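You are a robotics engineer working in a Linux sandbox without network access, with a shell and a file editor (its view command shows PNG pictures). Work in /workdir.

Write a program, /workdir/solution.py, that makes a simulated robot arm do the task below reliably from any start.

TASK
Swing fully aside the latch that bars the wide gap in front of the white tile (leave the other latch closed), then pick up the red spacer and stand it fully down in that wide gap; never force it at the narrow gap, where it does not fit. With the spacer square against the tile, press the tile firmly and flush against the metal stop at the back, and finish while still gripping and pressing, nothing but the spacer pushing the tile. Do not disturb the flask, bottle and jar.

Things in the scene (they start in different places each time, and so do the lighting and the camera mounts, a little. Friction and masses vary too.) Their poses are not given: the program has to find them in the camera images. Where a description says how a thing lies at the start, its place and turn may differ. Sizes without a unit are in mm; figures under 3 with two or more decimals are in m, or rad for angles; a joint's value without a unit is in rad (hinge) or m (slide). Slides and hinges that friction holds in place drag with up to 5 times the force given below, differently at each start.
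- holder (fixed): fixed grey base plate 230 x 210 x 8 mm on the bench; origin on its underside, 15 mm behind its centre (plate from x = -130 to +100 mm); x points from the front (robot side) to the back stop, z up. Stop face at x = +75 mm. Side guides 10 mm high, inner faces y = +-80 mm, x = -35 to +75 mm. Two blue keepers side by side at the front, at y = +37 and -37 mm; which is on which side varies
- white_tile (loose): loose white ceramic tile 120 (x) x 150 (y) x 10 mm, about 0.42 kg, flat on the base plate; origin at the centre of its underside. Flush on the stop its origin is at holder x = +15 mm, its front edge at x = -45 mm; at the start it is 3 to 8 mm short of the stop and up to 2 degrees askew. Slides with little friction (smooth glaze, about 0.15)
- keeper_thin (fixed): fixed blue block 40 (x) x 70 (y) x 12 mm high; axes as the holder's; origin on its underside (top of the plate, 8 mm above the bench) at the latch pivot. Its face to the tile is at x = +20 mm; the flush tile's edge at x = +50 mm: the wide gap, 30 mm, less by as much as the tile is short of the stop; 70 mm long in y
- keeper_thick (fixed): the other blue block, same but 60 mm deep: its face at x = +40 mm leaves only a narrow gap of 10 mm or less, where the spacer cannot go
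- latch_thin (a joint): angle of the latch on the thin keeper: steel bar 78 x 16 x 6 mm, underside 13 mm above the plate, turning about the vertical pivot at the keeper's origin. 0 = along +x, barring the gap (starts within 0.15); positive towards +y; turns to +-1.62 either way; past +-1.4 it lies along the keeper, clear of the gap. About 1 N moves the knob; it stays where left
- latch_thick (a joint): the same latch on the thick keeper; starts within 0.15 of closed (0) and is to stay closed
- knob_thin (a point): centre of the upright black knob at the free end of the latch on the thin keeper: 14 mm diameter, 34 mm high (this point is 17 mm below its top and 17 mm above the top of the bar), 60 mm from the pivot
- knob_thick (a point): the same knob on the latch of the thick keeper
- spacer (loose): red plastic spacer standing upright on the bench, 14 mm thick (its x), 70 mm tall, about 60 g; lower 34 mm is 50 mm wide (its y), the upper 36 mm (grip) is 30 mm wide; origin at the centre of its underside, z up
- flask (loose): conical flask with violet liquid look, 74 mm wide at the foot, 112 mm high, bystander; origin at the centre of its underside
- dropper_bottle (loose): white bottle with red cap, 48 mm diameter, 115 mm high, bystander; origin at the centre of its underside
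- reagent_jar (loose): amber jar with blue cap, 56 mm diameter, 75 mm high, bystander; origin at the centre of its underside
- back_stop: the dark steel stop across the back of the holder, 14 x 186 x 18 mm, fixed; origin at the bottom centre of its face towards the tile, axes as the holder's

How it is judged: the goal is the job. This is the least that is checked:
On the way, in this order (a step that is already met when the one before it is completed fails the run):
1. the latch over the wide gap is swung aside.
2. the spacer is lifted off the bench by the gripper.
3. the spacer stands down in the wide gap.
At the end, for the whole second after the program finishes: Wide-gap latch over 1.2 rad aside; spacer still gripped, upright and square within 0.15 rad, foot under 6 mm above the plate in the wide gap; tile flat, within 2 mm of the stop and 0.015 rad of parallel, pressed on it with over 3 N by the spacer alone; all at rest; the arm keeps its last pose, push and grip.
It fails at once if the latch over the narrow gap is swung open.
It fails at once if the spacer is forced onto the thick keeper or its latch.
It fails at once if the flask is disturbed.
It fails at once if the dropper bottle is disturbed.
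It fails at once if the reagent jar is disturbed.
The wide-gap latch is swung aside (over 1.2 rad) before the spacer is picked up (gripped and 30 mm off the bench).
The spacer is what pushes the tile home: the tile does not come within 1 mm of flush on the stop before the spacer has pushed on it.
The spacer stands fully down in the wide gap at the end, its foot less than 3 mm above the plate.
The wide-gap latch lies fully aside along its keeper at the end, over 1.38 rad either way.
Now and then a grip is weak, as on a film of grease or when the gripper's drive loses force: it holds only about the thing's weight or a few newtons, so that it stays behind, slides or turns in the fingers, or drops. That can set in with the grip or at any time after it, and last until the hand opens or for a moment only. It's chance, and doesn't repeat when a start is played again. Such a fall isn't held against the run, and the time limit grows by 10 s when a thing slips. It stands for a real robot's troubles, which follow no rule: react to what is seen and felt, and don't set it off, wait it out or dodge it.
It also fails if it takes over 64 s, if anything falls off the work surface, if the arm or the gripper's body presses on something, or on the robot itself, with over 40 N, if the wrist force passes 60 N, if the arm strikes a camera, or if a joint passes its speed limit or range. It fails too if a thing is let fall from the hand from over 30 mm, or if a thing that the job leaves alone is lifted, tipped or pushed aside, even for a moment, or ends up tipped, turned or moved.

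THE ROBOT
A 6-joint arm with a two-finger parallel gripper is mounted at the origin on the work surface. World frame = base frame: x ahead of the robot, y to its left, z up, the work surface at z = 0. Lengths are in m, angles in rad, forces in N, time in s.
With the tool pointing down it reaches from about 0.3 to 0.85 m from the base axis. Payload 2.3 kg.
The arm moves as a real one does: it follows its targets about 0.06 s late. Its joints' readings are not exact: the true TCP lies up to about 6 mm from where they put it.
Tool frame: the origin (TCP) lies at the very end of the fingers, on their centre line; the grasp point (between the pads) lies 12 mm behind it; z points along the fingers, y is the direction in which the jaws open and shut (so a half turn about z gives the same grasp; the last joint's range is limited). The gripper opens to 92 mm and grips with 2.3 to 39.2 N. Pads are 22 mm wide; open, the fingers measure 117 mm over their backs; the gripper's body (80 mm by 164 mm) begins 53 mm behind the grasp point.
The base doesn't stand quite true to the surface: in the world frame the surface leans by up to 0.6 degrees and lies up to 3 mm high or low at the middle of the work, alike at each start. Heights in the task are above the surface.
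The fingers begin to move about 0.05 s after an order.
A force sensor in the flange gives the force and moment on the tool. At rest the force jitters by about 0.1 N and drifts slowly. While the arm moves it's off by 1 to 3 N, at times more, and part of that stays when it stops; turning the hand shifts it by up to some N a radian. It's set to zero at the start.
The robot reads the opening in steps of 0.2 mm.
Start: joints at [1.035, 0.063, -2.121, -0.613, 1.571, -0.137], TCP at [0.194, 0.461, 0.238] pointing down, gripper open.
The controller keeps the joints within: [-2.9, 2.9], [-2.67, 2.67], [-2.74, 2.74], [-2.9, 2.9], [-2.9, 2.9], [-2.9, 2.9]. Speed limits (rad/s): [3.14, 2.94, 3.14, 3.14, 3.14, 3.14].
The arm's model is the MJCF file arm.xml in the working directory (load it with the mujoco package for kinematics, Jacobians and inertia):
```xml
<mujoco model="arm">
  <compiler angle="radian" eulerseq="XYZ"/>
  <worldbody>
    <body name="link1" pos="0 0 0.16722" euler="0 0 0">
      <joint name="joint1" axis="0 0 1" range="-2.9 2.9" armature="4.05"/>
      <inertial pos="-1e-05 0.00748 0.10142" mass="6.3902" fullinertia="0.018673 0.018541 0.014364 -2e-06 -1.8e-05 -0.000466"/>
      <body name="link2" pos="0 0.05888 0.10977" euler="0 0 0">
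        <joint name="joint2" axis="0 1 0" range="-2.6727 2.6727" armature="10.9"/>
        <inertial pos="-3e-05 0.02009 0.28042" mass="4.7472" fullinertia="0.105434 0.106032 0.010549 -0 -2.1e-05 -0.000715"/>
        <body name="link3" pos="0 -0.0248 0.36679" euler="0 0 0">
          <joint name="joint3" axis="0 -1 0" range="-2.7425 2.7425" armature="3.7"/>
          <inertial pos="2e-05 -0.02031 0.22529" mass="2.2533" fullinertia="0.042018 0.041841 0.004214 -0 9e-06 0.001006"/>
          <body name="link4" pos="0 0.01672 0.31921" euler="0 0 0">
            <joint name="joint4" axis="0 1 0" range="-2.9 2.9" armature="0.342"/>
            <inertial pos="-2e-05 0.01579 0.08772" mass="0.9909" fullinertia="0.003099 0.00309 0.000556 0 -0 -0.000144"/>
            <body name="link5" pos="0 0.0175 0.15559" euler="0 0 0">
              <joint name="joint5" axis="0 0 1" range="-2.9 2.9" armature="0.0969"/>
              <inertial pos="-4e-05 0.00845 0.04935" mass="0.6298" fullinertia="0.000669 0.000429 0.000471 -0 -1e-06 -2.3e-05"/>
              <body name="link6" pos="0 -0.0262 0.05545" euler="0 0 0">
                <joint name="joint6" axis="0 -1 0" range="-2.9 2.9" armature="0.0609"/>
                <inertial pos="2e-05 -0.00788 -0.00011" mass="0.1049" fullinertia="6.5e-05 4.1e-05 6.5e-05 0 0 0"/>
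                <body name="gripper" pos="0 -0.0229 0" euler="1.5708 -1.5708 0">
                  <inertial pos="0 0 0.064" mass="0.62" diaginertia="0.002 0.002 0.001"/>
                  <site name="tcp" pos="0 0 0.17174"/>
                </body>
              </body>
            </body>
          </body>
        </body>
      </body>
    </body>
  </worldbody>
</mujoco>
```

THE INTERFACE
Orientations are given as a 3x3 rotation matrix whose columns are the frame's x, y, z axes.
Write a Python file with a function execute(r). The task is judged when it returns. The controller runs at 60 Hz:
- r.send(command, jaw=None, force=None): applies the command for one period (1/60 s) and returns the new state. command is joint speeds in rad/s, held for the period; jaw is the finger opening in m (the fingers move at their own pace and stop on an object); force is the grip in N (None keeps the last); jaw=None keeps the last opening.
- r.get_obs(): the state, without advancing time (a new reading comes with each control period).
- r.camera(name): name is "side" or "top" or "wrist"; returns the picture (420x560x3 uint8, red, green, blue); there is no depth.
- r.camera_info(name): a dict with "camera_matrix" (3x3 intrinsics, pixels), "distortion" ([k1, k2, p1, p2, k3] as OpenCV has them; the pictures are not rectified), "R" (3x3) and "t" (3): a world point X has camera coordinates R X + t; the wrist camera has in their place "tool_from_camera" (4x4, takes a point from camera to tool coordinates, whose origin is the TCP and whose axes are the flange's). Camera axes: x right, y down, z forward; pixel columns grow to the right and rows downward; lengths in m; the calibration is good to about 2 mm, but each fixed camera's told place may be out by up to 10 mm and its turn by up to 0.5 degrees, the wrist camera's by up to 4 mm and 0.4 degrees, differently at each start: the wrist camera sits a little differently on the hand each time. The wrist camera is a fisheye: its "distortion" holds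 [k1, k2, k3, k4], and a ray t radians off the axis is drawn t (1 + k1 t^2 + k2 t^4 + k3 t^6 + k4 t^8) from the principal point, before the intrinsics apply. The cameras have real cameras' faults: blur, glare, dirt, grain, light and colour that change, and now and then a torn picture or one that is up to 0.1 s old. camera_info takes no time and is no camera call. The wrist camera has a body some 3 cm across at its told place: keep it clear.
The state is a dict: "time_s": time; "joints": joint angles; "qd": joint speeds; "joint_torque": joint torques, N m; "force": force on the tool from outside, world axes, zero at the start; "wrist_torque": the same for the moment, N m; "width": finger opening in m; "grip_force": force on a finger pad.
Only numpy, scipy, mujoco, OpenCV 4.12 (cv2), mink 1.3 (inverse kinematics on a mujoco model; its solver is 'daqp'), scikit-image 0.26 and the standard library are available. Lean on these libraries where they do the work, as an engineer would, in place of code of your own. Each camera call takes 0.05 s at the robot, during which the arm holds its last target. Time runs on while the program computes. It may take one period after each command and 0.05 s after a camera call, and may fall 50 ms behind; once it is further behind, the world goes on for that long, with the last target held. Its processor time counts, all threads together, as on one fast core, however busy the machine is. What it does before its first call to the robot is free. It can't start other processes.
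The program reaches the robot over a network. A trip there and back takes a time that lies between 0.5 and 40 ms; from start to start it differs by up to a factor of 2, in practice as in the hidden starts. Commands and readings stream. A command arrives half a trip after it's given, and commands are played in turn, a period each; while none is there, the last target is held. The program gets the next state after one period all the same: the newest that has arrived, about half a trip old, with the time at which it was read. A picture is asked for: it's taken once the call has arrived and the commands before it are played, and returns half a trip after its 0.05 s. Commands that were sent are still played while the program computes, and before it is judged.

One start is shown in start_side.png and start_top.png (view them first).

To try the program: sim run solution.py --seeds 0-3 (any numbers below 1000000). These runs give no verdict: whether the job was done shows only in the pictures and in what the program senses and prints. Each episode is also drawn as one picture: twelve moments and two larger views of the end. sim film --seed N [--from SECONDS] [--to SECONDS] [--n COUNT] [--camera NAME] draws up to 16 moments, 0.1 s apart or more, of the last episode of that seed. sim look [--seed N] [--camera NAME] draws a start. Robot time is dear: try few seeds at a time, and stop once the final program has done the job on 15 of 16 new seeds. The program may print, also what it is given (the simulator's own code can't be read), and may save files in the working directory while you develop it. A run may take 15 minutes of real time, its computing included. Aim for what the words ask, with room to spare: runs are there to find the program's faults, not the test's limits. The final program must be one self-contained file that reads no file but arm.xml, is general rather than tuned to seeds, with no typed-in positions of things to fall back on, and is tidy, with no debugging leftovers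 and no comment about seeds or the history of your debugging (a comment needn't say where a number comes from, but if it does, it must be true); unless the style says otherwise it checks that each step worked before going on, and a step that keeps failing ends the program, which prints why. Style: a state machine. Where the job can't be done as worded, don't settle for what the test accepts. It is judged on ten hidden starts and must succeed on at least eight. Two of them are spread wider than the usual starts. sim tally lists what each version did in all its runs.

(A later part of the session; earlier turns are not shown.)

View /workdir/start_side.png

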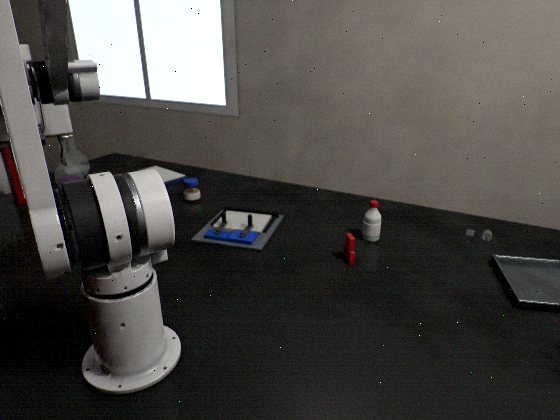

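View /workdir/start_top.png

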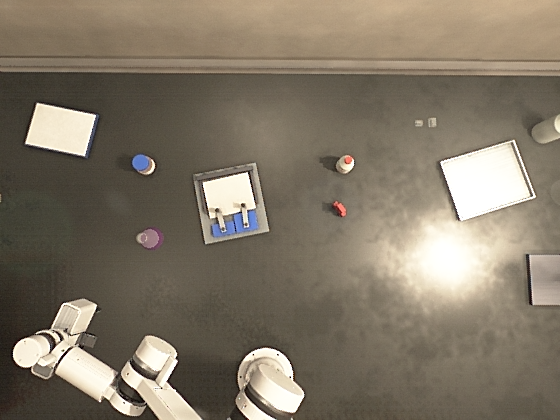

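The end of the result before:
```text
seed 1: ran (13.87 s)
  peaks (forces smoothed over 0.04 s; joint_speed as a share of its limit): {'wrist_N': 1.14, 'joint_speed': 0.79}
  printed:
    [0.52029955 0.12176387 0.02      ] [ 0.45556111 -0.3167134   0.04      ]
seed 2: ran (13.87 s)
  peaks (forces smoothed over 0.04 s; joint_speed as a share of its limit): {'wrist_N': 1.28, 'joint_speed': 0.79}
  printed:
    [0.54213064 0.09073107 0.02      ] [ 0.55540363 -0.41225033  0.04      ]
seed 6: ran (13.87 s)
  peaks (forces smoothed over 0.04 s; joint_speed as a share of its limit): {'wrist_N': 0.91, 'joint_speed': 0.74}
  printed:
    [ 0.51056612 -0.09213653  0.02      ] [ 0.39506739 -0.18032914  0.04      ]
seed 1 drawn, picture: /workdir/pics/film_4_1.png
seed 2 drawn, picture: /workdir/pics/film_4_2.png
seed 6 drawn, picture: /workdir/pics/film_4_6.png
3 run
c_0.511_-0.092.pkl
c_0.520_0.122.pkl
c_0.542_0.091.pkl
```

```bash
cd /workdir; python -c "
import cv2,numpy as np,pickle,glob
for j,f in enumerate(sorted(glob.glob('data/c_*'))):
    D=pickle.load(open(f,'rb')); im=[s['img'][...,::-1] for s in D['shots'][1:]]
    cv2.imwrite(f'm{j}.png',np.vstack([np.hstack(im[:3]),np.hstack(im[3:6])]))
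    print(D['info']['wrist'])
    L=D['log']
    for l in L[::40]: print(round(l['time_s'],2),np.round(l['joints']-l['q'],4),np.round(l['force'],2),l['width'])
"
```

View /workdir/m0.png

View /workdir/m1.png

View /workdir/m2.png

```text
{'camera_matrix': array([[262.08  ,   0.    , 275.7935],
       [  0.    , 262.171 , 224.2175],
       [  0.    ,   0.    ,   1.    ]]), 'distortion': array([-0.02263,  0.00157, -0.00204, -0.     ]), 'tool_from_camera': array([[-8.48568462e-04, -9.54207934e-01, -2.99142941e-01,
         8.22690110e-02],
       [ 9.99998805e-01, -4.23057511e-04, -1.48719075e-03,
        -2.59199162e-02],
       [ 1.29253454e-03, -2.99143845e-01,  9.54207152e-01,
        -1.51038715e-01],
       [ 0.00000000e+00,  0.00000000e+00,  0.00000000e+00,
         1.00000000e+00]])}
0.17 [ 0. -0. -0. -0.  0. -0.] [ 0.03 -0.16  0.07] 0.091845
0.89 [0.0163 0.0117 0.0168 0.0042 0.0001 0.0004] [0.14 0.84 0.43] 0.053850999999999996
1.56 [ 0.0737 -0.013   0.0073  0.0157  0.0005  0.0196] [ 1.4  -2.36  2.55] 0.035011
2.23 [ 0.0195 -0.0265 -0.0297 -0.001   0.0001 -0.0058] [ 2.39 -2.46 -1.05] 0.035011
2.89 [-0.     -0.0023 -0.001  -0.001   0.     -0.0001] [ 1.72 -2.56 -0.01] 0.035011
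3.61 [-0.     -0.0214  0.0056  0.0263  0.     -0.    ] [ 1.45 -3.74  0.92] 0.035011
4.33 [-0.0001 -0.0025  0.001  -0.0006  0.      0.0055] [ 1.91 -3.04  0.38] 0.035011
5.0 [-0.0017 -0.0033 -0.0064 -0.0061  0.      0.1107] [ 1.11 -0.09  0.13] 0.035011
5.67 [-0.0005 -0.0008 -0.0003 -0.0018  0.      0.0002] [-1.51 -0.08  0.27] 0.035011
6.38 [-0.     -0.0005  0.0008 -0.0007  0.     -0.0455] [-1.59  0.57  0.51] 0.00047099999999999996
7.05 [-0.     -0.0005  0.0008 -0.0007 -0.     -0.1232] [ 0.73 -1.47  0.93] 0.00047099999999999996
7.72 [ 0.     -0.0005  0.0008 -0.0007 -0.     -0.0737] [-0.28 -6.28  1.03] 0.00047099999999999996
8.38 [ 0.     -0.0005  0.0008 -0.0007 -0.     -0.0001] [-1.49 -6.23  0.05] 0.00047099999999999996
9.1 [ 0.      0.0204 -0.0059 -0.0261  0.      0.066 ] [-0.22 -5.5  -0.2 ] 0.046314999999999995
9.77 [0.0206 0.0234 0.0318 0.0124 0.     0.0806] [ 1.26 -5.6   0.18] 0.049926
10.43 [0.0059 0.0042 0.0037 0.0031 0.     0.0226] [ 1.54 -3.03 -0.59] 0.049926
11.15 [ 0.0007 -0.003   0.0015  0.0016  0.      0.0299] [ 2.68 -2.33 -0.06] 0.049926
11.82 [ 0.0007 -0.0063  0.0045  0.0055  0.      0.0915] [ 0.48 -0.15  1.  ] 0.049926
12.48 [ 0.0001 -0.0012  0.0013 -0.0005  0.     -0.    ] [-1.14  0.11  0.86] 0.049926
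{'camera_matrix': array([[262.08  ,   0.    , 275.7935],
       [  0.    , 262.171 , 224.2175],
       [  0.    ,   0.    ,   1.    ]]), 'distortion': array([-0.02263,  0.00157, -0.00204, -0.     ]), 'tool_from_camera': array([[-8.48568462e-04, -9.54207934e-01, -2.99142941e-01,
         8.22692108e-02],
       [ 9.99998805e-01, -4.23057511e-04, -1.48719075e-03,
        -2.59201350e-02],
       [ 1.29253454e-03, -2.99143845e-01,  9.54207152e-01,
        -1.51039481e-01],
       [ 0.00000000e+00,  0.00000000e+00,  0.00000000e+00,
         1.00000000e+00]])}
0.17 [-0. -0.  0.  0. -0.  0.] [ 0.04 -0.11 -0.21] 0.091845
0.89 [ 0.0133  0.0043  0.0096  0.0039  0.     -0.0025] [-0.51  0.45  0.06] 0.053850999999999996
1.56 [ 0.0465 -0.0169  0.0015  0.014   0.0002 -0.0061] [-2.53  0.12  0.33] 0.035011
2.23 [ 0.0151 -0.0178 -0.0188  0.0005  0.0001 -0.0105] [-1.36  0.95 -0.28] 0.035011
2.89 [ 0.0005 -0.0017 -0.0002 -0.0013  0.      0.    ] [-4.5   0.22  0.06] 0.035011
3.61 [ 0.0001 -0.0203  0.0055  0.0252  0.      0.    ] [-3.97  0.13 -1.18] 0.035011
4.33 [ 0.     -0.0033  0.001  -0.0007  0.      0.0055] [-4.17  0.16 -0.51] 0.035011
5.0 [ 0.0003 -0.0053 -0.0064 -0.0061  0.      0.1117] [-2.2  -1.16  0.85] 0.035011
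5.67 [ 0.     -0.0019 -0.0003 -0.0018 -0.      0.0002] [0.23 0.91 0.1 ] 0.035011
6.38 [ 0.     -0.0006  0.0008 -0.0007  0.     -0.0455] [-0.13  0.83 -0.11] 0.00047099999999999996
7.05 [ 0.     -0.0006  0.0008 -0.0007  0.     -0.1232] [-2.56 -0.43 -0.55] 0.00047099999999999996
7.72 [ 0.     -0.0006  0.0008 -0.0007 -0.     -0.0737] [-5.95  3.44  0.83] 0.00047099999999999996
8.38 [ 0.     -0.0006  0.0008 -0.0007 -0.     -0.0001] [-5.83  4.86  0.29] 0.00047099999999999996
9.1 [ 0.      0.0197 -0.0057 -0.0251  0.      0.066 ] [-6.26  2.67 -0.23] 0.046314999999999995
9.77 [0.0603 0.0196 0.0266 0.0114 0.     0.1178] [-5.18  3.41  1.79] 0.049926
10.43 [ 0.0061 -0.0007 -0.0066 -0.0041 -0.      0.0287] [-4.19 -0.61  1.15] 0.049926
11.15 [ 0.0003 -0.0026  0.0015  0.0022  0.      0.0299] [-3.67 -0.31 -0.58] 0.049926
11.82 [ 0.0003 -0.0049  0.0019  0.0061  0.      0.0915] [0.5  0.65 0.62] 0.049926
12.48 [ 0.0003 -0.001   0.001   0.      0.     -0.    ] [0.66 1.03 0.68] 0.049926
{'camera_matrix': array([[262.08  ,   0.    , 275.7935],
       [  0.    , 262.171 , 224.2175],
       [  0.    ,   0.    ,   1.    ]]), 'distortion': array([-0.02263,  0.00157, -0.00204, -0.     ]), 'tool_from_camera': array([[-8.48568462e-04, -9.54207934e-01, -2.99142941e-01,
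         8.22597125e-02],
       [ 9.99998805e-01, -4.23057511e-04, -1.48719075e-03,
        -2.59269862e-02],
       [ 1.29253454e-03, -2.99143845e-01,  9.54207152e-01,
        -1.51046695e-01],
       [ 0.00000000e+00,  0.00000000e+00,  0.00000000e+00,
         1.00000000e+00]])}
0.17 [-0.  0. -0. -0.  0. -0.] [-0.02 -0.23  0.12] 0.091845
0.89 [ 0.0142  0.005   0.0102  0.004   0.0001 -0.0017] [ 0.24 -0.28  0.84] 0.053850999999999996
1.56 [ 0.0502 -0.0189 -0.0003  0.0141  0.0003 -0.0026] [-0.83  1.46 -0.87] 0.035011
2.23 [ 0.0154 -0.0194 -0.0221 -0.0014  0.0001 -0.0102] [-1.3   0.16 -0.89] 0.035011
2.89 [ 0.0004 -0.0018 -0.0005 -0.0009  0.      0.    ] [-1.71 -0.8   0.13] 0.035011
3.61 [ 0.0003 -0.0192  0.0052  0.0241  0.      0.    ] [-1.68 -1.25  0.35] 0.035011
4.33 [-0.     -0.0032  0.0009 -0.0007  0.      0.0055] [-0.94 -1.13 -0.18] 0.035011
4.99 [ 1.000e-04 -5.300e-03 -6.400e-03 -6.200e-03  0.000e+00  1.116e-01] [-1.44 -0.97 -1.96] 0.035011
5.66 [-0.     -0.0019 -0.0003 -0.0018  0.      0.0002] [-0.17  0.28  0.14] 0.035011
6.38 [-0.     -0.0006  0.0008 -0.0007  0.     -0.0455] [-0.3   0.72 -0.15] 0.00047099999999999996
7.04 [-0.     -0.0006  0.0008 -0.0007  0.     -0.1232] [-1.09  0.13 -0.05] 0.00047099999999999996
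7.71 [-0.     -0.0006  0.0008 -0.0007 -0.     -0.0737] [-2.88 -0.31 -0.51] 0.00047099999999999996
8.38 [-0.     -0.0005  0.0008 -0.0007 -0.     -0.0001] [-3.11  0.51 -0.1 ] 0.00047099999999999996
9.1 [-0.      0.019  -0.0056 -0.0241 -0.      0.066 ] [-2.93 -0.75  0.01] 0.046314999999999995
9.77 [ 0.0627  0.0015 -0.0016  0.0018  0.      0.1198] [-1.85 -0.52 -1.34] 0.049926
10.43 [ 0.004  -0.002  -0.0121 -0.0088 -0.      0.0262] [-1.92 -1.94  0.57] 0.049926
11.15 [ 0.0003 -0.0026 -0.0002  0.0014  0.      0.0299] [-1.43 -0.54 -0.53] 0.049926
11.82 [ 0.0003 -0.0035  0.0029  0.005   0.      0.0915] [ 0.25 -0.8   1.06] 0.049926
12.48 [ 0.0003 -0.0009  0.0011  0.      0.     -0.0001] [0.37 0.02 0.21] 0.049926
```

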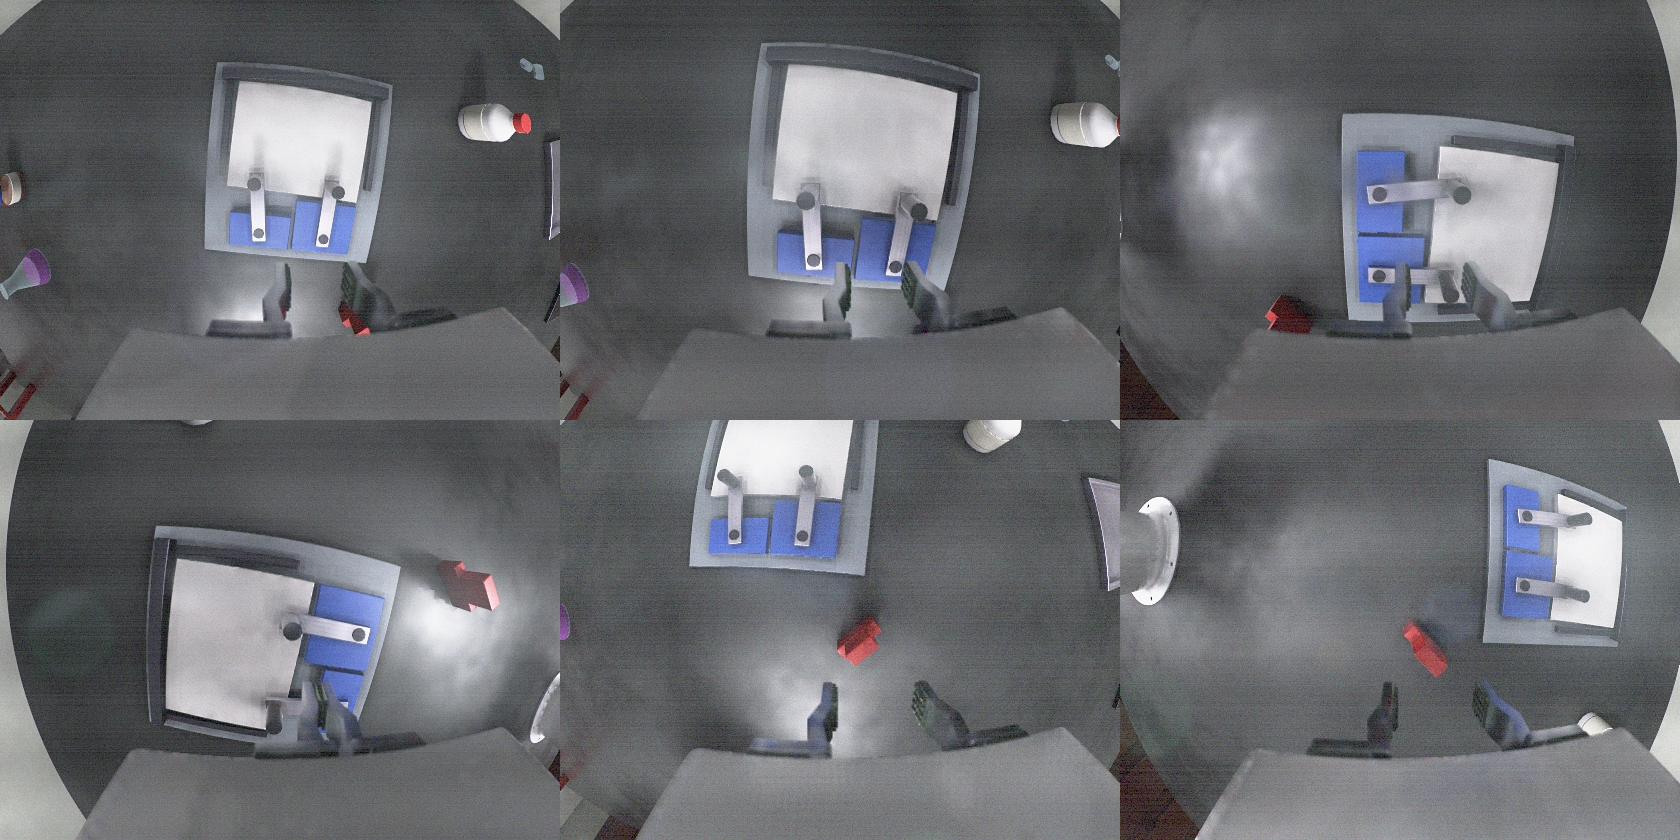

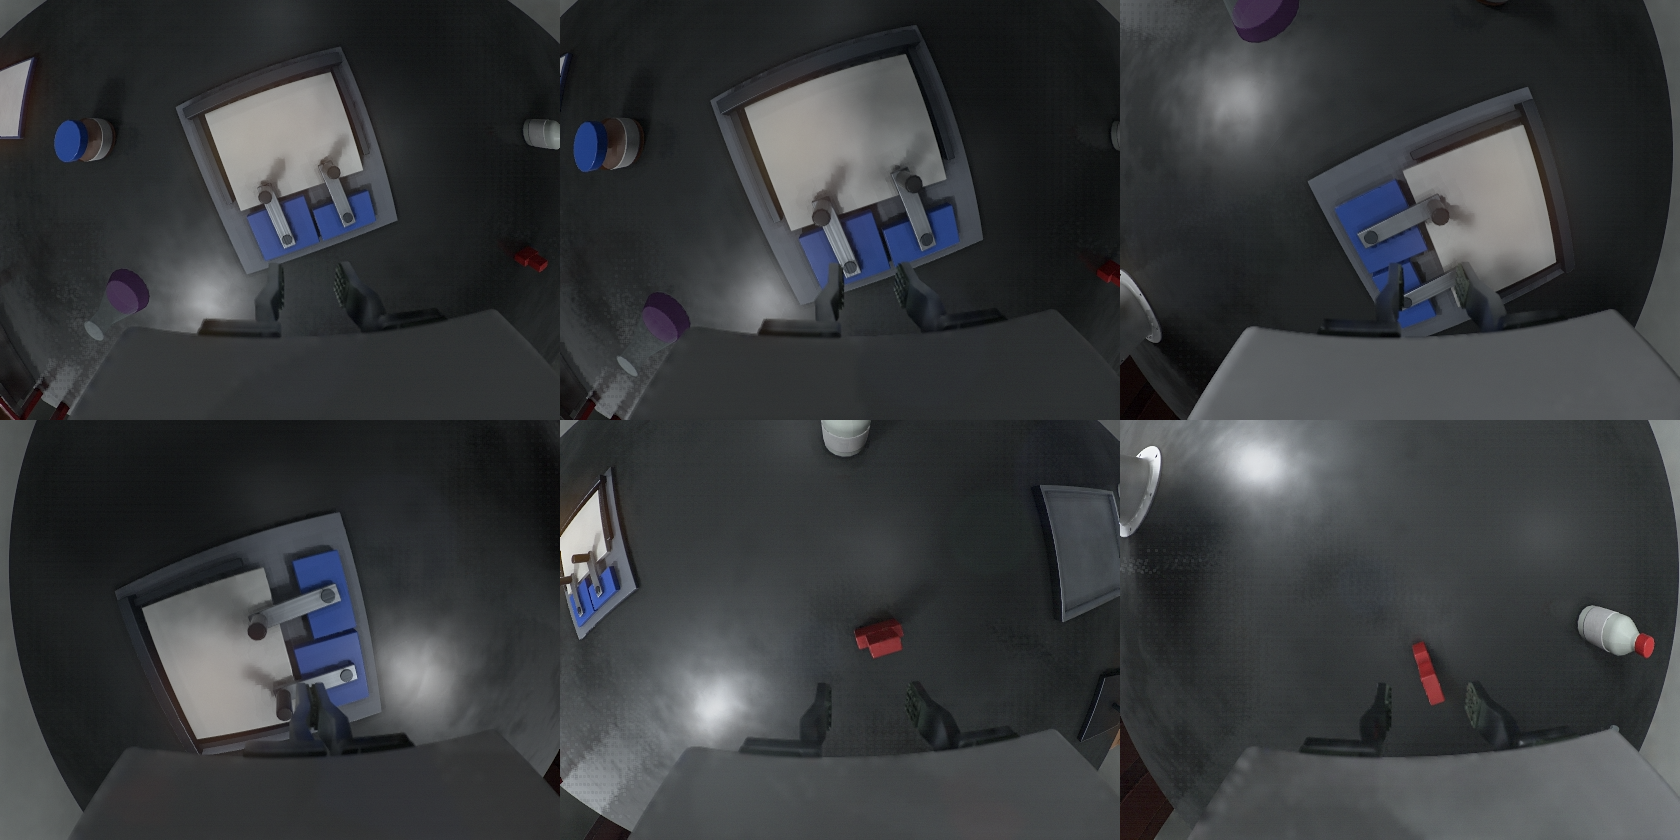

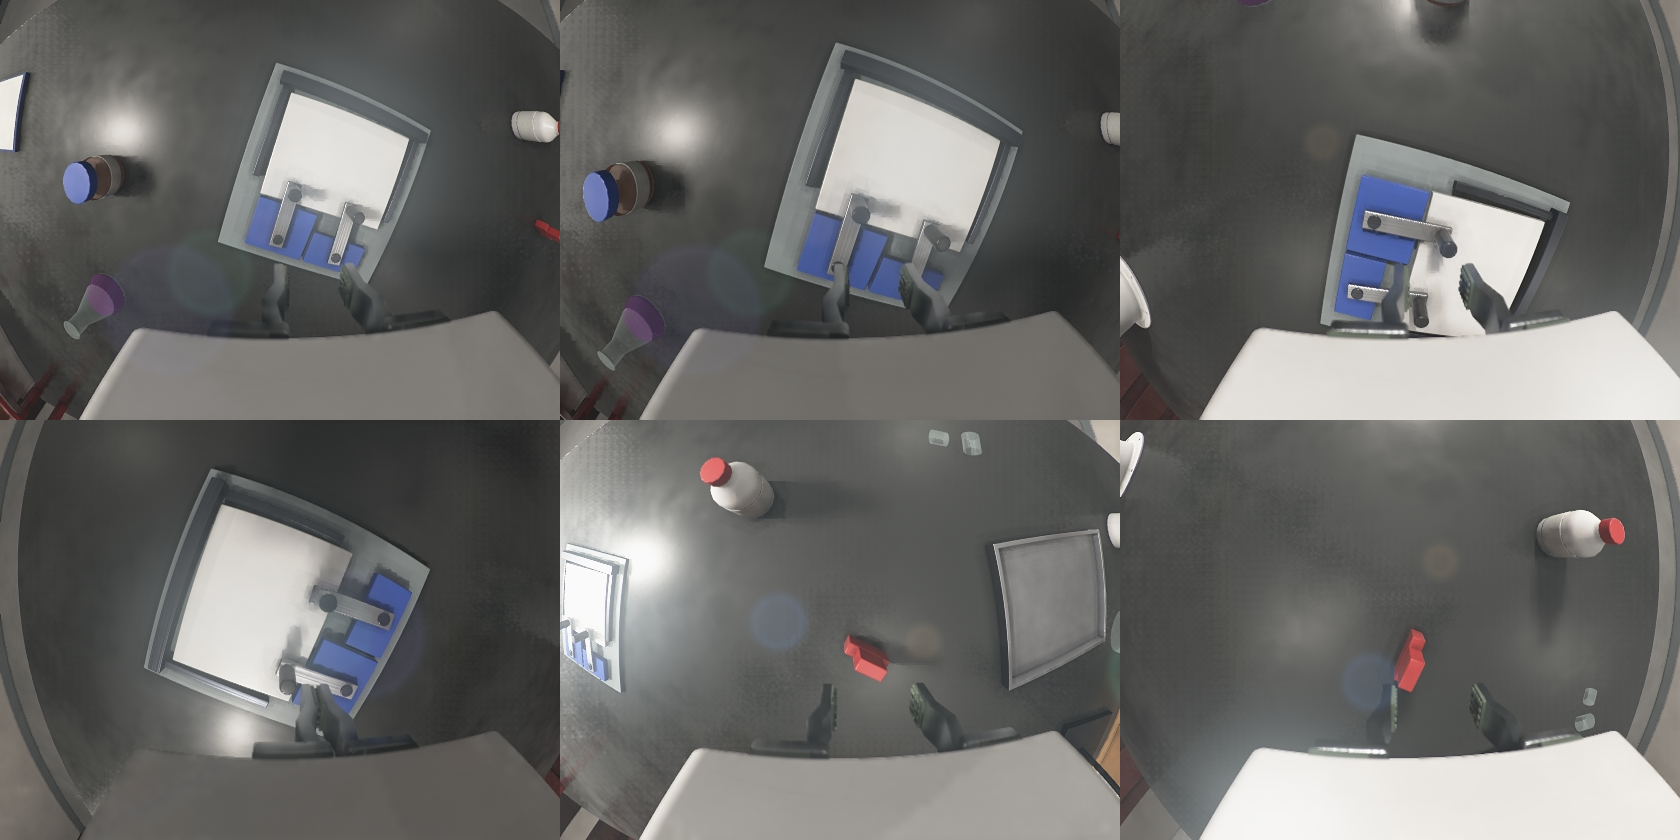

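```bash
cd /workdir; cat > dev/p1_head.py <<'E'
"""Swing the latch off the wide gap, stand the spacer in it and press the tile home.

The top camera gives rough places. The wrist camera gives exact ones, by fitting
the edges of the known shapes; the same fit finds how the camera sits on the hand.
Contacts are felt with the wrist force sensor. The job is the state machine `Job`.
"""
import itertools
from dataclasses import dataclass

import cv2
import mink
import mujoco
import numpy as np
from scipy.interpolate import interp1d
from scipy.ndimage import gaussian_filter1d
from scipy.optimize import least_squares
from scipy.spatial.transform import Rotation

DT = 1 / 60
MM = 1e-3
UP = np.array([0.0, 0.0, 1.0])


class Failure(Exception):
    """A step did not work; the state machine tries it again or gives up."""


# ---------------------------------------------------------------- geometry

def rot(vector):
    return cv2.Rodrigues(np.asarray(vector, float))[0]


def pose(position=(0, 0, 0), rotation=np.eye(3)):
    T = np.eye(4)
    T[:3, :3], T[:3, 3] = rotation, position
    return T


def flat(x, y, z, yaw=0.0):
    return pose((x, y, z), rot((0, 0, yaw)))


def down(position, yaw):
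    """Tool pose pointing straight down, its x axis (the camera side) at `yaw`."""
    return pose(position, rot((0, 0, yaw)) @ np.diag([1.0, -1.0, -1.0]))


def nudge(x):
    """Pose from a shift and a rotation vector."""
    return pose(x[:3], rot(x[3:6]))


def shifted(T, offset):
    return pose(offset) @ T


def inv(T):
    return pose(-T[:3, :3].T @ T[:3, 3], T[:3, :3].T)


def apply(T, points):
    return np.asarray(points) @ T[:3, :3].T + T[:3, 3]


def yaw_of(T):
    return np.arctan2(T[1, 0], T[0, 0])


def unit(v):
    return v / np.linalg.norm(v, axis=-1, keepdims=True)


def tilt_of(T):
    return np.arccos(np.clip(T[2, 2], -1, 1))


def box(x, y, z):
    """Box as its low and high corner, from three ranges in mm."""
    return np.sort(np.array([x, y, z], float).T, axis=0) * MM


def corners(b):
    return np.array(list(itertools.product(*b.T)))


def hits(origin, points, b, reach):
    """Whether each line from origin towards points meets box b within `reach` of its length."""
    t = (b[:, None, :] - origin) / (points - origin + 1e-12)
    enter, leave = t.min(0).max(1), t.max(0).min(1)
    return (enter < leave) & (enter < reach) & (leave > 0)


def distance_to(b, points):
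    return np.linalg.norm(points - np.clip(points, b[0], b[1]), axis=-1)


# ---------------------------------------------------------------- shapes

PLATE_TOP, PIVOT_X, KEEPER_Y, KNOB_RADIUS = 8 * MM, -95 * MM, 37 * MM, 60 * MM
THIN_FACE_X, FLUSH_TILE_X, TILE_HALF = -75 * MM, 15 * MM, 60 * MM
PLATE = box((-130, 100), (-105, 105), (0, 8))
RAILS = [box((75, 89), (-93, 93), (8, 26)), box((-35, 75), (80, 88), (8, 18)),
         box((-35, 75), (-88, -80), (8, 18))]
TILE = box((-60, 60), (-75, 75), (8, 18))
BAR = box((-9, 69), (-8, 8), (21, 27))
KNOB = box((53, 67), (-7, 7), (27, 61))
SPACER = [box((-7, 7), (-25, 25), (0, 34)), box((-7, 7), (-15, 15), (34, 70))]
SPACER_HALF = 7 * MM
SPACER_CENTRE = np.array([0, 0, 31 * MM])
HAND_BODY = box((-40, 40), (-82, 82), (-172, -65))


def top_face(b):
    return np.array([[b[0, 0], b[0, 1], b[1, 2] - 1e-5], b[1]])


def fingers(width):
    half = width / MM / 2
    return [box(x, (s * half, s * (half + depth)), z) for s in (1, -1)
            for x, depth, z in (((-11, 11), 13, (-30, 0)), ((-14, 14), 24, (-65, -30)))]


@dataclass
class Holder:
    frame: np.ndarray
    side: int                   # sign of y of the thin keeper
    tile: np.ndarray            # x, y and turn of the tile on the plate
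    thin_angle: float = 0.0
    thick_angle: float = 0.0

    def keepers(self):
        s = self.side
        return [box((-115, -75), (2 * s, 72 * s), (8, 20)),
                box((-115, -55), (-2 * s, -72 * s), (8, 20))]

    def tile_frame(self):
        return self.frame @ flat(self.tile[0], self.tile[1], 0, self.tile[2])

    def latch_frame(self, side, angle):
        return self.frame @ flat(PIVOT_X, side * KEEPER_Y, 0, angle)

    def latches(self):
        return [self.latch_frame(self.side, self.thin_angle),
                self.latch_frame(-self.side, self.thick_angle)]

    def tile_edge_x(self):
        """Holder x of the tile's front edge at the middle of the wide gap."""
        x, y, turn = self.tile
        return x - TILE_HALF - turn * (self.side * KEEPER_Y - y)

    def solids(self):
        fixed = [(self.frame, b) for b in [PLATE] + RAILS + self.keepers()]
        return fixed + [(self.tile_frame(), TILE)] + [(T, b) for T in self.latches() for b in (BAR, KNOB)]

E
cat > dev/p2_vision.py <<'E'

# ---------------------------------------------------------------- vision

class View:
    """One picture, split into colour channels, with the camera that took it."""

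    def __init__(self, image, info, tool=None, width=0.0):
        self.K, self.distortion = np.array(info["camera_matrix"]), np.array(info["distortion"])
        self.tool, self.width = tool, width
        if tool is None:
            self.told = inv(pose(info["t"], info["R"]))
        else:
            self.told = tool @ info["tool_from_camera"]
        self.camera = self.told
        r, g, b = cv2.split(cv2.GaussianBlur(cv2.medianBlur(image, 3).astype(np.float32), (0, 0), 0.8))
        self.channel = {"grey": np.sqrt((r + g + b) / 765),
                        "blue": (b - np.maximum(r, g)) / (b + 25),
                        "red": (r - np.maximum(g, b)) / (r + 25),
                        "violet": (np.minimum(r, b) - g) / (b + 25)}

    def correct(self, mount):
        """Apply a correction (shift, rotation vector) to the camera's told place."""
        self.camera = self.told @ nudge(mount)
        return self

    def project(self, points):
        p = apply(inv(self.camera), points)
        if self.tool is None:
            pixels = cv2.projectPoints(p.reshape(-1, 3), np.zeros(3), np.zeros(3), self.K, self.distortion)[0]
        else:
            plane = p[..., :2] / np.maximum(p[..., 2:], 1e-3)
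            pixels = cv2.fisheye.distortPoints(plane.reshape(-1, 1, 2), self.K, self.distortion)
        return pixels.reshape(p.shape[:-1] + (2,))

    def ray(self, pixel):
        undistort = cv2.undistortPoints if self.tool is None else cv2.fisheye.undistortPoints
        x, y = undistort(np.array([[pixel]], float), self.K, self.distortion)[0, 0]
        return self.camera[:3, :3] @ unit(np.array([x, y, 1.0]))

    def at_height(self, pixel, z):
        ray, eye = self.ray(pixel), self.camera[:3, 3]
        return eye + ray * (z - eye[2]) / ray[2]

    def sample(self, name, pixels):
        pixels = pixels.astype(np.float32)
        return cv2.remap(self.channel[name], pixels[..., 0], pixels[..., 1], cv2.INTER_LINEAR,
                         borderMode=cv2.BORDER_REPLICATE)

    def sees(self, points, solids=(), margin=2 * MM):
        """Whether points are in the picture and not behind the hand or one of the solids."""
        pixels = self.project(points)
        seen = np.all((pixels > 4) & (pixels < np.array(self.channel["red"].shape[::-1]) - 5), axis=1)
        if self.tool is not None:
            solids = list(solids) + [(self.tool, b) for b in fingers(self.width) + [HAND_BODY]]
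        for frame, b in solids:
            local = inv(frame)
            grown = b + [[-margin, -margin, 0], [margin, margin, 0]]
            seen &= ~hits(apply(local, self.camera[:3, 3]), apply(local, points), grown, 0.995)
        return seen

    def blobs(self, name, floor, min_area):
        """Patches of one colour, as (centre pixel, mask), each cut at half its own strength."""
        strength = self.channel[name]
        mask = cv2.morphologyEx((strength > floor).astype(np.uint8), cv2.MORPH_CLOSE, np.ones((3, 3)))
        count, labels, stats, _ = cv2.connectedComponentsWithStats(mask)
        found = []
        for i in np.flatnonzero(stats[:, cv2.CC_STAT_AREA] >= min_area):
            if i > 0:
                patch = labels == i
                patch &= strength > 0.5 * np.percentile(strength[patch], 75)
                found.append((np.argwhere(patch).mean(0)[::-1], patch))
        return found


def outline(view, frame, boxes, solids, spacing, apart):
    """Visible points on the outline of the boxes (in their frame) and the outward image normals."""
    eye = apply(inv(frame), view.camera[:3, 3])
    points, along, outward = [], [], []
    for b in boxes:
        facing = [eye < b[0], eye > b[1]]
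        for k, si, sj in itertools.product(range(3), (0, 1), (0, 1)):
            i, j = (k + 1) % 3, (k + 2) % 3
            count = int((b[1, k] - b[0, k]) / spacing)
            if facing[si][i] == facing[sj][j] or count < 1:
                continue
            p = np.empty((count, 3))
            p[:, i], p[:, j] = b[si, i], b[sj, j]
            p[:, k] = np.linspace(b[0, k], b[1, k], count + 2)[1:-1]
            normal = unit(np.cross(np.eye(3)[k], p[0] - eye))
            normal *= np.sign(normal[i] * (2 * si - 1) + normal[j] * (2 * sj - 1))
            points.append(p)
            along.append(np.tile(np.eye(3)[k], (count, 1)))
            outward.append(np.tile(normal, (count, 1)))
    points, along, outward = map(np.vstack, (points, along, outward))
    keep = view.sees(apply(frame, points), solids)
    for b in boxes:
        keep &= ~hits(eye, points + apart * outward, b, np.inf)
    at, ahead, outside = view.project(apply(frame, [points, points + MM * along, points + MM * outward]))
    normals = unit((ahead - at)[:, ::-1] * [1, -1])
    normals *= np.sign(np.sum(normals * (outside - at), axis=1))[:, None]
    return points[keep], at[keep], normals[keep]


def find_edges(view, name, signed, pixels, normals, reach):
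    """Offset along each normal of the strongest step in a channel, and whether there is one."""
    offsets = np.arange(-reach - 1.5, reach + 1.6, 0.5)
    lines = pixels[:, None] + offsets[:, None] * normals[:, None]
    tangents = normals[:, None, ::-1] * [1, -1]
    profile = np.mean([view.sample(name, lines + s * tangents) for s in (-1.5, 0, 1.5)], axis=0)
    step = profile[:, :-4] - profile[:, 4:]
    step = step if signed else np.abs(step)
    offsets = offsets[2:-2]
    best = np.argmax(step[:, 1:-1] * (1 - 0.4 * (offsets[1:-1] / reach) ** 2), axis=1) + 1
    before, peak, after = (step[np.arange(len(step)), best + d] for d in (-1, 0, 1))
    fraction = 0.5 * (before - after) / np.minimum(before - 2 * peak + after, -1e-6)
    found = (peak > (0.02 if name == "grey" else 0.04)) & (np.abs(fraction) < 2)
    return offsets[best] + 0.5 * np.clip(fraction, -1, 1), found


def fit_edges(views, scene, sigma, reaches, spacing):
    """Fit parameters x, with prior spread sigma about zero, so that outlines lie on picture edges.

    scene(x) lists the bodies as (frame, boxes, channel, signed, apart, occluders).
    Returns x and, for each body, the share of its outline that found its edge.
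    """
    x = np.zeros(len(sigma))

    def misfit(x, matches):
        frames = [body[0] for body in scene(x)]
        return [np.sum((view.project(apply(frames[i], points)) - target) * normals, axis=1)
                for view, i, points, target, normals in matches]

    for reach in reaches:
        matches, bodies = [], scene(x)
        tried = np.zeros(len(bodies))
        for view, (i, (frame, boxes, name, signed, apart, solids)) in itertools.product(views, enumerate(bodies)):
            points, pixels, normals = outline(view, frame, boxes, solids, spacing, apart)
            tried[i] += len(points)
            if len(points):
                offset, found = find_edges(view, name, signed, pixels, normals, reach)
                if found.any():
                    target = pixels + offset[:, None] * normals
                    matches.append((view, i, points[found], target[found], normals[found]))
        if not matches:
            return x, np.zeros(len(bodies))
        soft = max(0.6, reach / 4)

        def residual(z):
            e = np.concatenate(misfit(z * sigma, matches))
            return np.concatenate([np.sign(e) * soft * np.sqrt(np.log1p((e / soft) ** 2)), z])

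        x = least_squares(residual, x / sigma, max_nfev=6, ftol=1e-3, x_scale="jac", method="trf").x * sigma
    good = np.zeros(len(tried))
    for match, e in zip(matches, misfit(x, matches)):
        good[match[1]] += np.sum(np.abs(e) < 1.3)
    return x, good / np.maximum(tried, 1)


def match_holder(view, centre, extent, cell, yaws):
    """Slide a drawing of keepers and tile over a plan view of the picture; gives (holder, score)."""
    half = int(0.125 / cell)
    axes = [c + cell * np.arange(-int(e / cell) - half, int(e / cell) + half + 1) for c, e in zip(centre, extent)]
    grid = np.stack(np.meshgrid(*axes, [0.019], indexing="ij"), axis=-1)[:, :, 0]
    pixels = view.project(grid)
    blue, grey = np.clip(view.sample("blue", pixels), 0, 0.35), view.sample("grey", pixels)
    steps = cell * np.arange(-half, half + 1)
    cells = np.stack(np.meshgrid(steps, steps, [0.0], indexing="ij"), axis=-1)[:, :, 0]
    best = (None, -np.inf)
    for yaw in yaws:
        origin = flat(0, 0, 0, yaw) @ flat(0.03, 0, 0)
        local = apply(inv(origin), cells)[..., :2]

        def drawn(b, shift=(0, 0)):
            inside = np.minimum(local - shift - b[0, :2], b[1, :2] + shift - local).min(-1)
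            return np.clip(inside / cell + 0.5, 0, 1).astype(np.float32)

        tile = drawn(TILE, (FLUSH_TILE_X - 5 * MM, 0))
        tile_score = cv2.matchTemplate(grey, tile, cv2.TM_CCOEFF_NORMED)
        bars = sum(drawn(BAR, (PIVOT_X, s * KEEPER_Y)) for s in (1, -1))
        for side in (1, -1):
            holder = Holder(origin, side, np.array([FLUSH_TILE_X - 5 * MM, 0, 0]))
            keepers = sum(drawn(b) for b in holder.keepers()) * (1 - bars)
            score = 0.7 * cv2.matchTemplate(blue, keepers, cv2.TM_CCOEFF_NORMED) + 0.3 * tile_score
            i, j = np.unravel_index(np.argmax(score), score.shape)
            if score[i, j] > best[1]:
                holder.frame = shifted(origin, (*grid[i + half, j + half, :2], 0))
                best = (holder, score[i, j])
    return best


def fit_holder(views, guess, mount, reaches, calibrate=False, extra=()):
    """Refine the holder and its tile, and if asked the camera mount; gives (holder, mount, quality)."""
    sigma = [10 * MM] * 3 + [0.01, 0.01, 0.05] + [5 * MM, 5 * MM, 0.03]
    if calibrate:
        sigma += [2 * MM] * 3 + [0.003] * 3
    latches = [(T, b) for T in guess.latches() for b in (BAR, KNOB)] + list(extra)
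    others = latches + [(guess.frame, b) for b in RAILS + guess.keepers()]
    keepers = guess.keepers()

    def holder_at(x):
        return Holder(guess.frame @ nudge(x), guess.side, guess.tile + x[6:9], guess.thin_angle, guess.thick_angle)

    def scene(x):
        for view in views:
            view.correct(x[9:] if calibrate else mount)
        holder = holder_at(x)
        return [(holder.frame, keepers, "blue", True, 5 * MM, latches),
                (holder.tile_frame(), [top_face(TILE)], "grey", True, MM, latches),
                (holder.frame, [top_face(PLATE)], "grey", False, MM, others)]

    x, good = fit_edges(views, scene, np.array(sigma), reaches, 4 * MM)
    return holder_at(x), (x[9:] if calibrate else mount), good


def latch_angle(view, holder, side):
    """The angle at which the edges of the bar and of the knob's top show best in the picture."""
    along = np.linspace(8, 50, 15) * MM
    ring = np.linspace(0, 2 * np.pi, 16, endpoint=False)
    around = np.c_[np.cos(ring), np.sin(ring), 0 * ring]
    points = np.vstack([np.c_[along, np.full(15, y), np.full(15, BAR[1, 2])] for y in BAR[:, 1]]
                       + [(KNOB_RADIUS, 0, KNOB[1, 2]) + 7 * MM * around])
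    outward = np.vstack([np.tile((0, -1, 0), (15, 1)), np.tile((0, 1, 0), (15, 1)), around])
    angles = np.arange(-1.7, 1.71, 0.01)
    pairs = np.array([points - 1.3 * MM * outward, points + 1.3 * MM * outward])
    world = np.stack([apply(holder.latch_frame(side, a), pairs) for a in angles], axis=1)
    inner, outer = view.project(world)
    grey = view.sample("grey", outer) - view.sample("grey", inner)
    blue = view.sample("blue", outer) - view.sample("blue", inner)
    grey[:, :30] = np.abs(grey[:, :30])
    evidence = np.clip(grey, -0.05, 0.12) + np.clip(blue, -0.2, 0.2)
    seen = view.sees(world[0].reshape(-1, 3)).reshape(evidence.shape)
    return angles[np.argmax(gaussian_filter1d(np.sum(evidence * seen, axis=1), 1.5))]


def spacer_mask(view, frame):
    mask = np.zeros(view.channel["red"].shape, np.uint8)
    for pixels in view.project(apply(frame, [corners(b) for b in SPACER])):
        cv2.fillConvexPoly(mask, cv2.convexHull(np.round(pixels * 8).astype(np.int32)), 1, shift=3)
    return mask > 0


def overlap(view, frame, patch):
    mask = spacer_mask(view, frame)
    return np.count_nonzero(mask & patch) / max(np.count_nonzero(mask | patch), 1)


def fit_spacer(views, guess, sigma, reaches, solids=()):
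    """Refine the spacer's pose; sigma is the prior spread along and about its own axes."""
    centred = guess @ pose(SPACER_CENTRE)

    def frame_at(x):
        return centred @ nudge(x) @ pose(-SPACER_CENTRE)

    x, good = fit_edges(views, lambda x: [(frame_at(x), SPACER, "red", True, 1.5 * MM, solids)],
                        np.array(sigma), reaches, 2.5 * MM)
    return frame_at(x), good[0]


def red_patch(view, near):
    """The red patch that lies closest to where the point `near` shows, as (centre pixel, mask)."""
    blobs = view.blobs("red", 0.16, 120)
    if not blobs:
        raise Failure("nothing red in the wrist picture")
    return min(blobs, key=lambda blob: np.linalg.norm(blob[0] - view.project(near)))


def locate_spacer(views, near, solids):
    """Pose of the spacer, standing or fallen, from two wrist views; gives (frame, quality)."""
    patches = [red_patch(view, near) for view in views]
    across = [np.eye(3) - np.outer(d, d) for d in (v.ray(p[0]) for v, p in zip(views, patches))]
    centre = np.linalg.solve(sum(across), sum(a @ v.camera[:3, 3] for a, v in zip(across, views)))

    def agreement(frame):
        return np.mean([overlap(view, frame, patch[1]) for view, patch in zip(views, patches)])

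    fits = []
    for rest, turn in (((0, 0, 0), np.pi), ((0, np.pi / 2, 0), 2 * np.pi), ((np.pi / 2, 0, 0), 2 * np.pi)):
        guesses = [pose(centre, rot((0, 0, yaw)) @ rot(rest)) @ pose(-SPACER_CENTRE)
                   for yaw in np.arange(0, turn, np.pi / 12)]
        frame, good = fit_spacer(views, max(guesses, key=agreement), [10 * MM] * 3 + [0.3] * 3, (8, 5, 3, 2), solids)
        fits.append((frame, 0.5 * (good + agreement(frame))))
        if fits[-1][1] > 0.88:
            break
    return max(fits, key=lambda fit: fit[1])

E
cat > dev/t1.py <<'E'
import pickle,glob,time,sys
exec(open('dev/p1_head.py').read()+open('dev/p2_vision.py').read())
np.set_printoptions(precision=2,suppress=True,linewidth=160)
exec(open('dev/draw.py').read())
for j,f in enumerate(sorted(glob.glob('data/c_*'))):
    D=pickle.load(open(f,'rb')); t=time.process_time()
    top=View(D['top'][0],D['info']['top'])
    h,s=match_holder(top,(0.55,0),(0.3,0.5),5*MM,np.arange(-1.5,1.51,0.1)); print(f,h.frame[:3,3]*1e3,yaw_of(h.frame),h.side,s,time.process_time()-t)
    V=[View(s['img'],D['info']['wrist'],s['T'],s['width']) for s in D['shots'][1:]]
    t=time.process_time()
    h,s=match_holder(V[0],apply(h.frame,(-.03,0,0)),(0.04,0.04),2*MM,yaw_of(h.frame)+np.arange(-.15,.16,0.03)); print(h.frame[:3,3]*1e3,yaw_of(h.frame),h.side,s,time.process_time()-t)
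    t=time.process_time()
    h,m,g=fit_holder(V[:1],h,np.zeros(6),(8,4,2)); print(h.frame[:3,3]*1e3,h.frame[2,:2]*1e3,h.tile*1e3,g,time.process_time()-t)
    h.thin_angle=latch_angle(V[0],h,h.side);h.thick_angle=latch_angle(V[0],h,-h.side)
    for idx in [(0,2),(0,3),(1,2),(1,3),(2,3),(0,1,2,3)]:
        t=time.process_time()
        h2,m,g=fit_holder([V[i] for i in idx],h,np.zeros(6),(8,4,2),True); print(idx,h2.frame[:3,3]*1e3,h2.frame[2,:2]*1e3,h2.tile*1e3,m*1e3,g,round(time.process_time()-t,2))
    for v in V[:4]:
        h3,_,g=fit_holder([v],h2,m,(4,2)); print('  single',(h3.frame-h2.frame)[:3,3]*1e3,g,np.array([latch_angle(v,h3,s) for s in (1,-1)]))
    for v in V: v.correct(m)
    t=time.process_time()
    near=V[4].tool[:3,3]*[1,1,0]+[0,0,.03]
    S,q=locate_spacer(V[4:],near,[]); print('spacer',S[:3,3]*1e3,yaw_of(S),tilt_of(S),q,time.process_time()-t)
    im=[draw(s['img'],v,h2.solids()+[(S,b) for b in SPACER]+[(v.tool,b) for b in fingers(v.width)+[HAND_BODY]]) for s,v in zip(D['shots'][1:],V)]
    cv2.imwrite(f'm{j}.png',np.vstack([np.hstack(im[:3]),np.hstack(im[3:6])]))
E
cat > dev/draw.py <<'E'
def draw(img,v,solids,k=1):
    im=cv2.resize(np.ascontiguousarray(img[...,::-1]),None,fx=k,fy=k,interpolation=cv2.INTER_CUBIC)
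    for T,b in solids:
        c=corners(b)
        for i in range(8):
            for d in (1,2,4):
                if not i&d:
                    p=v.project(apply(T,np.linspace(c[i],c[i|d],8)))
                    cv2.polylines(im,[np.round(((p+.5)*k-.5)*8).astype(np.int32)],False,(0,255,0),1,cv2.LINE_AA,3)
    return im
E
OMP_NUM_THREADS=1 python dev/t1.py
```

```text
data/c_0.511_-0.092.pkl [599.85 -93.     0.  ] -0.09999999999999876 1 0.8729807 0.07825746
[603.85 -93.     0.  ] -0.09999999999999876 1 0.846711 0.08327616400000004
[606.85 -92.36   6.39] [ 2.03 -0.1 ] [ 11.72   1.03 -30.84] [0.8  0.99 0.99] 0.025723300000000004
(0, 2) [606.62 -93.71   6.4 ] [ 0.25 -2.57] [ 11.49   1.05 -30.72] [0.83 0.38 0.12 0.12 1.62 0.37] [0.87 1.   1.  ] 0.05
(0, 3) [606.46 -93.54   6.42] [4.61 0.48] [ 11.78   1.03 -30.44] [0.82 0.52 0.16 0.66 1.06 0.23] [0.82 1.   1.  ] 0.06
(1, 2) [606.46 -93.69   6.09] [ 0.35 -3.39] [ 11.59   1.   -31.17] [0.89 0.46 0.13 0.36 0.81 0.11] [0.87 1.   0.99] 0.05
(1, 3) [606.4  -93.7    6.12] [ 4.38 -3.02] [ 11.86   0.98 -30.66] [0.8  0.53 0.16 1.29 1.26 0.29] [0.8  1.   0.99] 0.06
(2, 3) [606.66 -93.69   6.49] [ 0.64 -1.26] [ 11.34   1.06 -29.2 ] [0.85 0.61 0.19 1.43 1.64 0.37] [0.89 1.   1.  ] 0.06
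(0, 1, 2, 3) [606.48 -93.61   6.2 ] [ 1.67 -4.61] [ 11.71   0.97 -30.88] [ 0.43  0.31  0.13 -0.05  2.78  0.04] [0.84 1.   1.  ] 0.1
  single [0.04 0.01 0.21] [0.81 1.   0.99] [ 0.12 -0.01]
  single [-0.08 -0.03 -0.09] [0.79 1.   0.99] [ 0.12 -0.01]
  single [ 0.17 -0.08  0.93] [0.92 1.   1.  ] [0.13 1.17]
  single [-0.35  0.05 -0.14] [0.84 1.   1.  ] [-0.9  -0.01]
spacer [ 400.27 -179.31    8.06] 0.6927605713888917 0.021542352368297064 0.9360709743638718 0.024961730999999876
data/c_0.520_0.122.pkl [608.66 143.87   0.  ] 0.3000000000000016 -1 0.8460743 0.07634973900000008
[618.08 133.57   0.  ] 0.3600000000000016 -1 0.88778555 0.08591635600000003
[618.98 134.96   3.32] [3.36 1.04] [ 11.15  -0.5  -24.67] [1. 1. 1.] 0.02508645899999995
(0, 2) [620.23 129.84   3.3 ] [-1.04 -2.67] [ 10.87  -0.3  -24.68] [ 3.73 -0.86 -0.28  0.53  4.4   0.68] [0.98 1.   1.  ] 0.06
(0, 3) [620.22 129.88   3.31] [ 1.36 -1.27] [ 10.86  -0.54 -25.13] [ 4.46 -0.77 -0.24  0.93  2.35 -0.13] [0.98 0.99 0.99] 0.06
(1, 2) [620.11 129.85   3.09] [-0.1  -2.19] [ 10.95  -0.33 -24.97] [ 3.78 -0.8  -0.27  0.84  3.92  0.52] [0.98 1.   1.  ] 0.06
(1, 3) [620.21 129.7    3.06] [ 1.12 -2.59] [ 10.92  -0.53 -25.16] [ 4.37 -0.85 -0.27  1.14  2.65 -0.03] [0.98 0.99 0.98] 0.06
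(2, 3) [620.51 129.9    3.37] [-3.27 -0.83] [ 10.47  -0.31 -24.34] [ 4.01 -0.36 -0.12  2.66  3.58  0.29] [0.98 0.99 0.98] 0.06
(0, 1, 2, 3) [620.26 129.84   3.  ] [-0.6  -3.59] [ 10.89  -0.46 -25.09] [ 3.93 -0.79 -0.13  1.13  4.07  0.03] [0.98 0.99 0.99] 0.1
  single [-0.12 -0.01  0.25] [0.99 1.   1.  ] [0.03 0.09]
  single [-0.23 -0.1  -0.03] [1. 1. 1.] [0.04 0.09]
  single [0.41 0.12 0.53] [1. 1. 1.] [0.05 1.01]
  single [0.24 0.12 0.44] [0.99 1.   0.97] [-0.01  0.08]
spacer [ 466.05 -341.79    7.73] 0.30713195263332604 0.009921042616854128 0.9584003959055356 0.024501298000000116
data/c_0.542_0.091.pkl [628.66  56.13   0.  ] -0.29999999999999893 -1 0.89186144 0.06706100199999998
[616.38  49.28   0.  ] -0.32999999999999896 -1 0.906825 0.08406617400000016
[616.53  50.06   2.69] [ 6.51 -4.74] [10.47 -0.18 32.51] [0.81 1.   1.  ] 0.024894289000000125
(0, 2) [618.91  48.79   2.77] [ 7.22 -5.76] [10.39  0.08 32.07] [ 0.66 -2.06 -0.64  0.59  1.57  0.31] [0.87 1.   1.  ] 0.05
(0, 3) [618.79  49.17   2.16] [ 6.62 -4.  ] [10.47 -0.21 32.91] [ 1.57 -1.75 -0.57  1.2  -2.1  -1.08] [0.77 1.   1.  ] 0.06
(1, 2) [618.87  49.02   2.56] [ 5.22 -4.77] [10.33  0.04 31.33] [ 0.72 -2.1  -0.66  1.36  1.07  0.14] [0.85 1.   1.  ] 0.05
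(1, 3) [618.74  48.94   2.07] [ 5.63 -4.81] [10.38 -0.2  33.39] [ 1.55 -1.96 -0.64  1.13 -1.57 -0.93] [0.75 1.   1.  ] 0.05
(2, 3) [618.83  48.82   1.98] [ 3.87 -2.81] [10.48  0.11 31.99] [ 1.04 -1.84 -0.61  1.57 -0.29 -0.4 ] [0.87 1.   1.  ] 0.05
(0, 1, 2, 3) [618.83  48.9    2.17] [ 3.7  -4.69] [10.37 -0.13 32.15] [ 1.39 -2.47 -0.7  -0.63 -1.29  0.54] [0.82 1.   1.  ] 0.1
  single [-0.01  0.13  0.38] [0.78 1.   1.  ] [0.04 0.11]
  single [-0.1   0.08 -0.  ] [0.71 1.   1.  ] [0.04 0.1 ]
  single [ 0.1  -0.15  0.59] [0.98 1.   1.  ] [0.05 1.6 ]
  single [-0.03 -0.1  -0.23] [0.77 1.   1.  ] [0.04 0.11]
spacer [ 543.41 -420.69    5.66] 2.683476294889583 0.006540400273340612 0.9361500249350716 0.024370937000000037
```

View /workdir/m0.png

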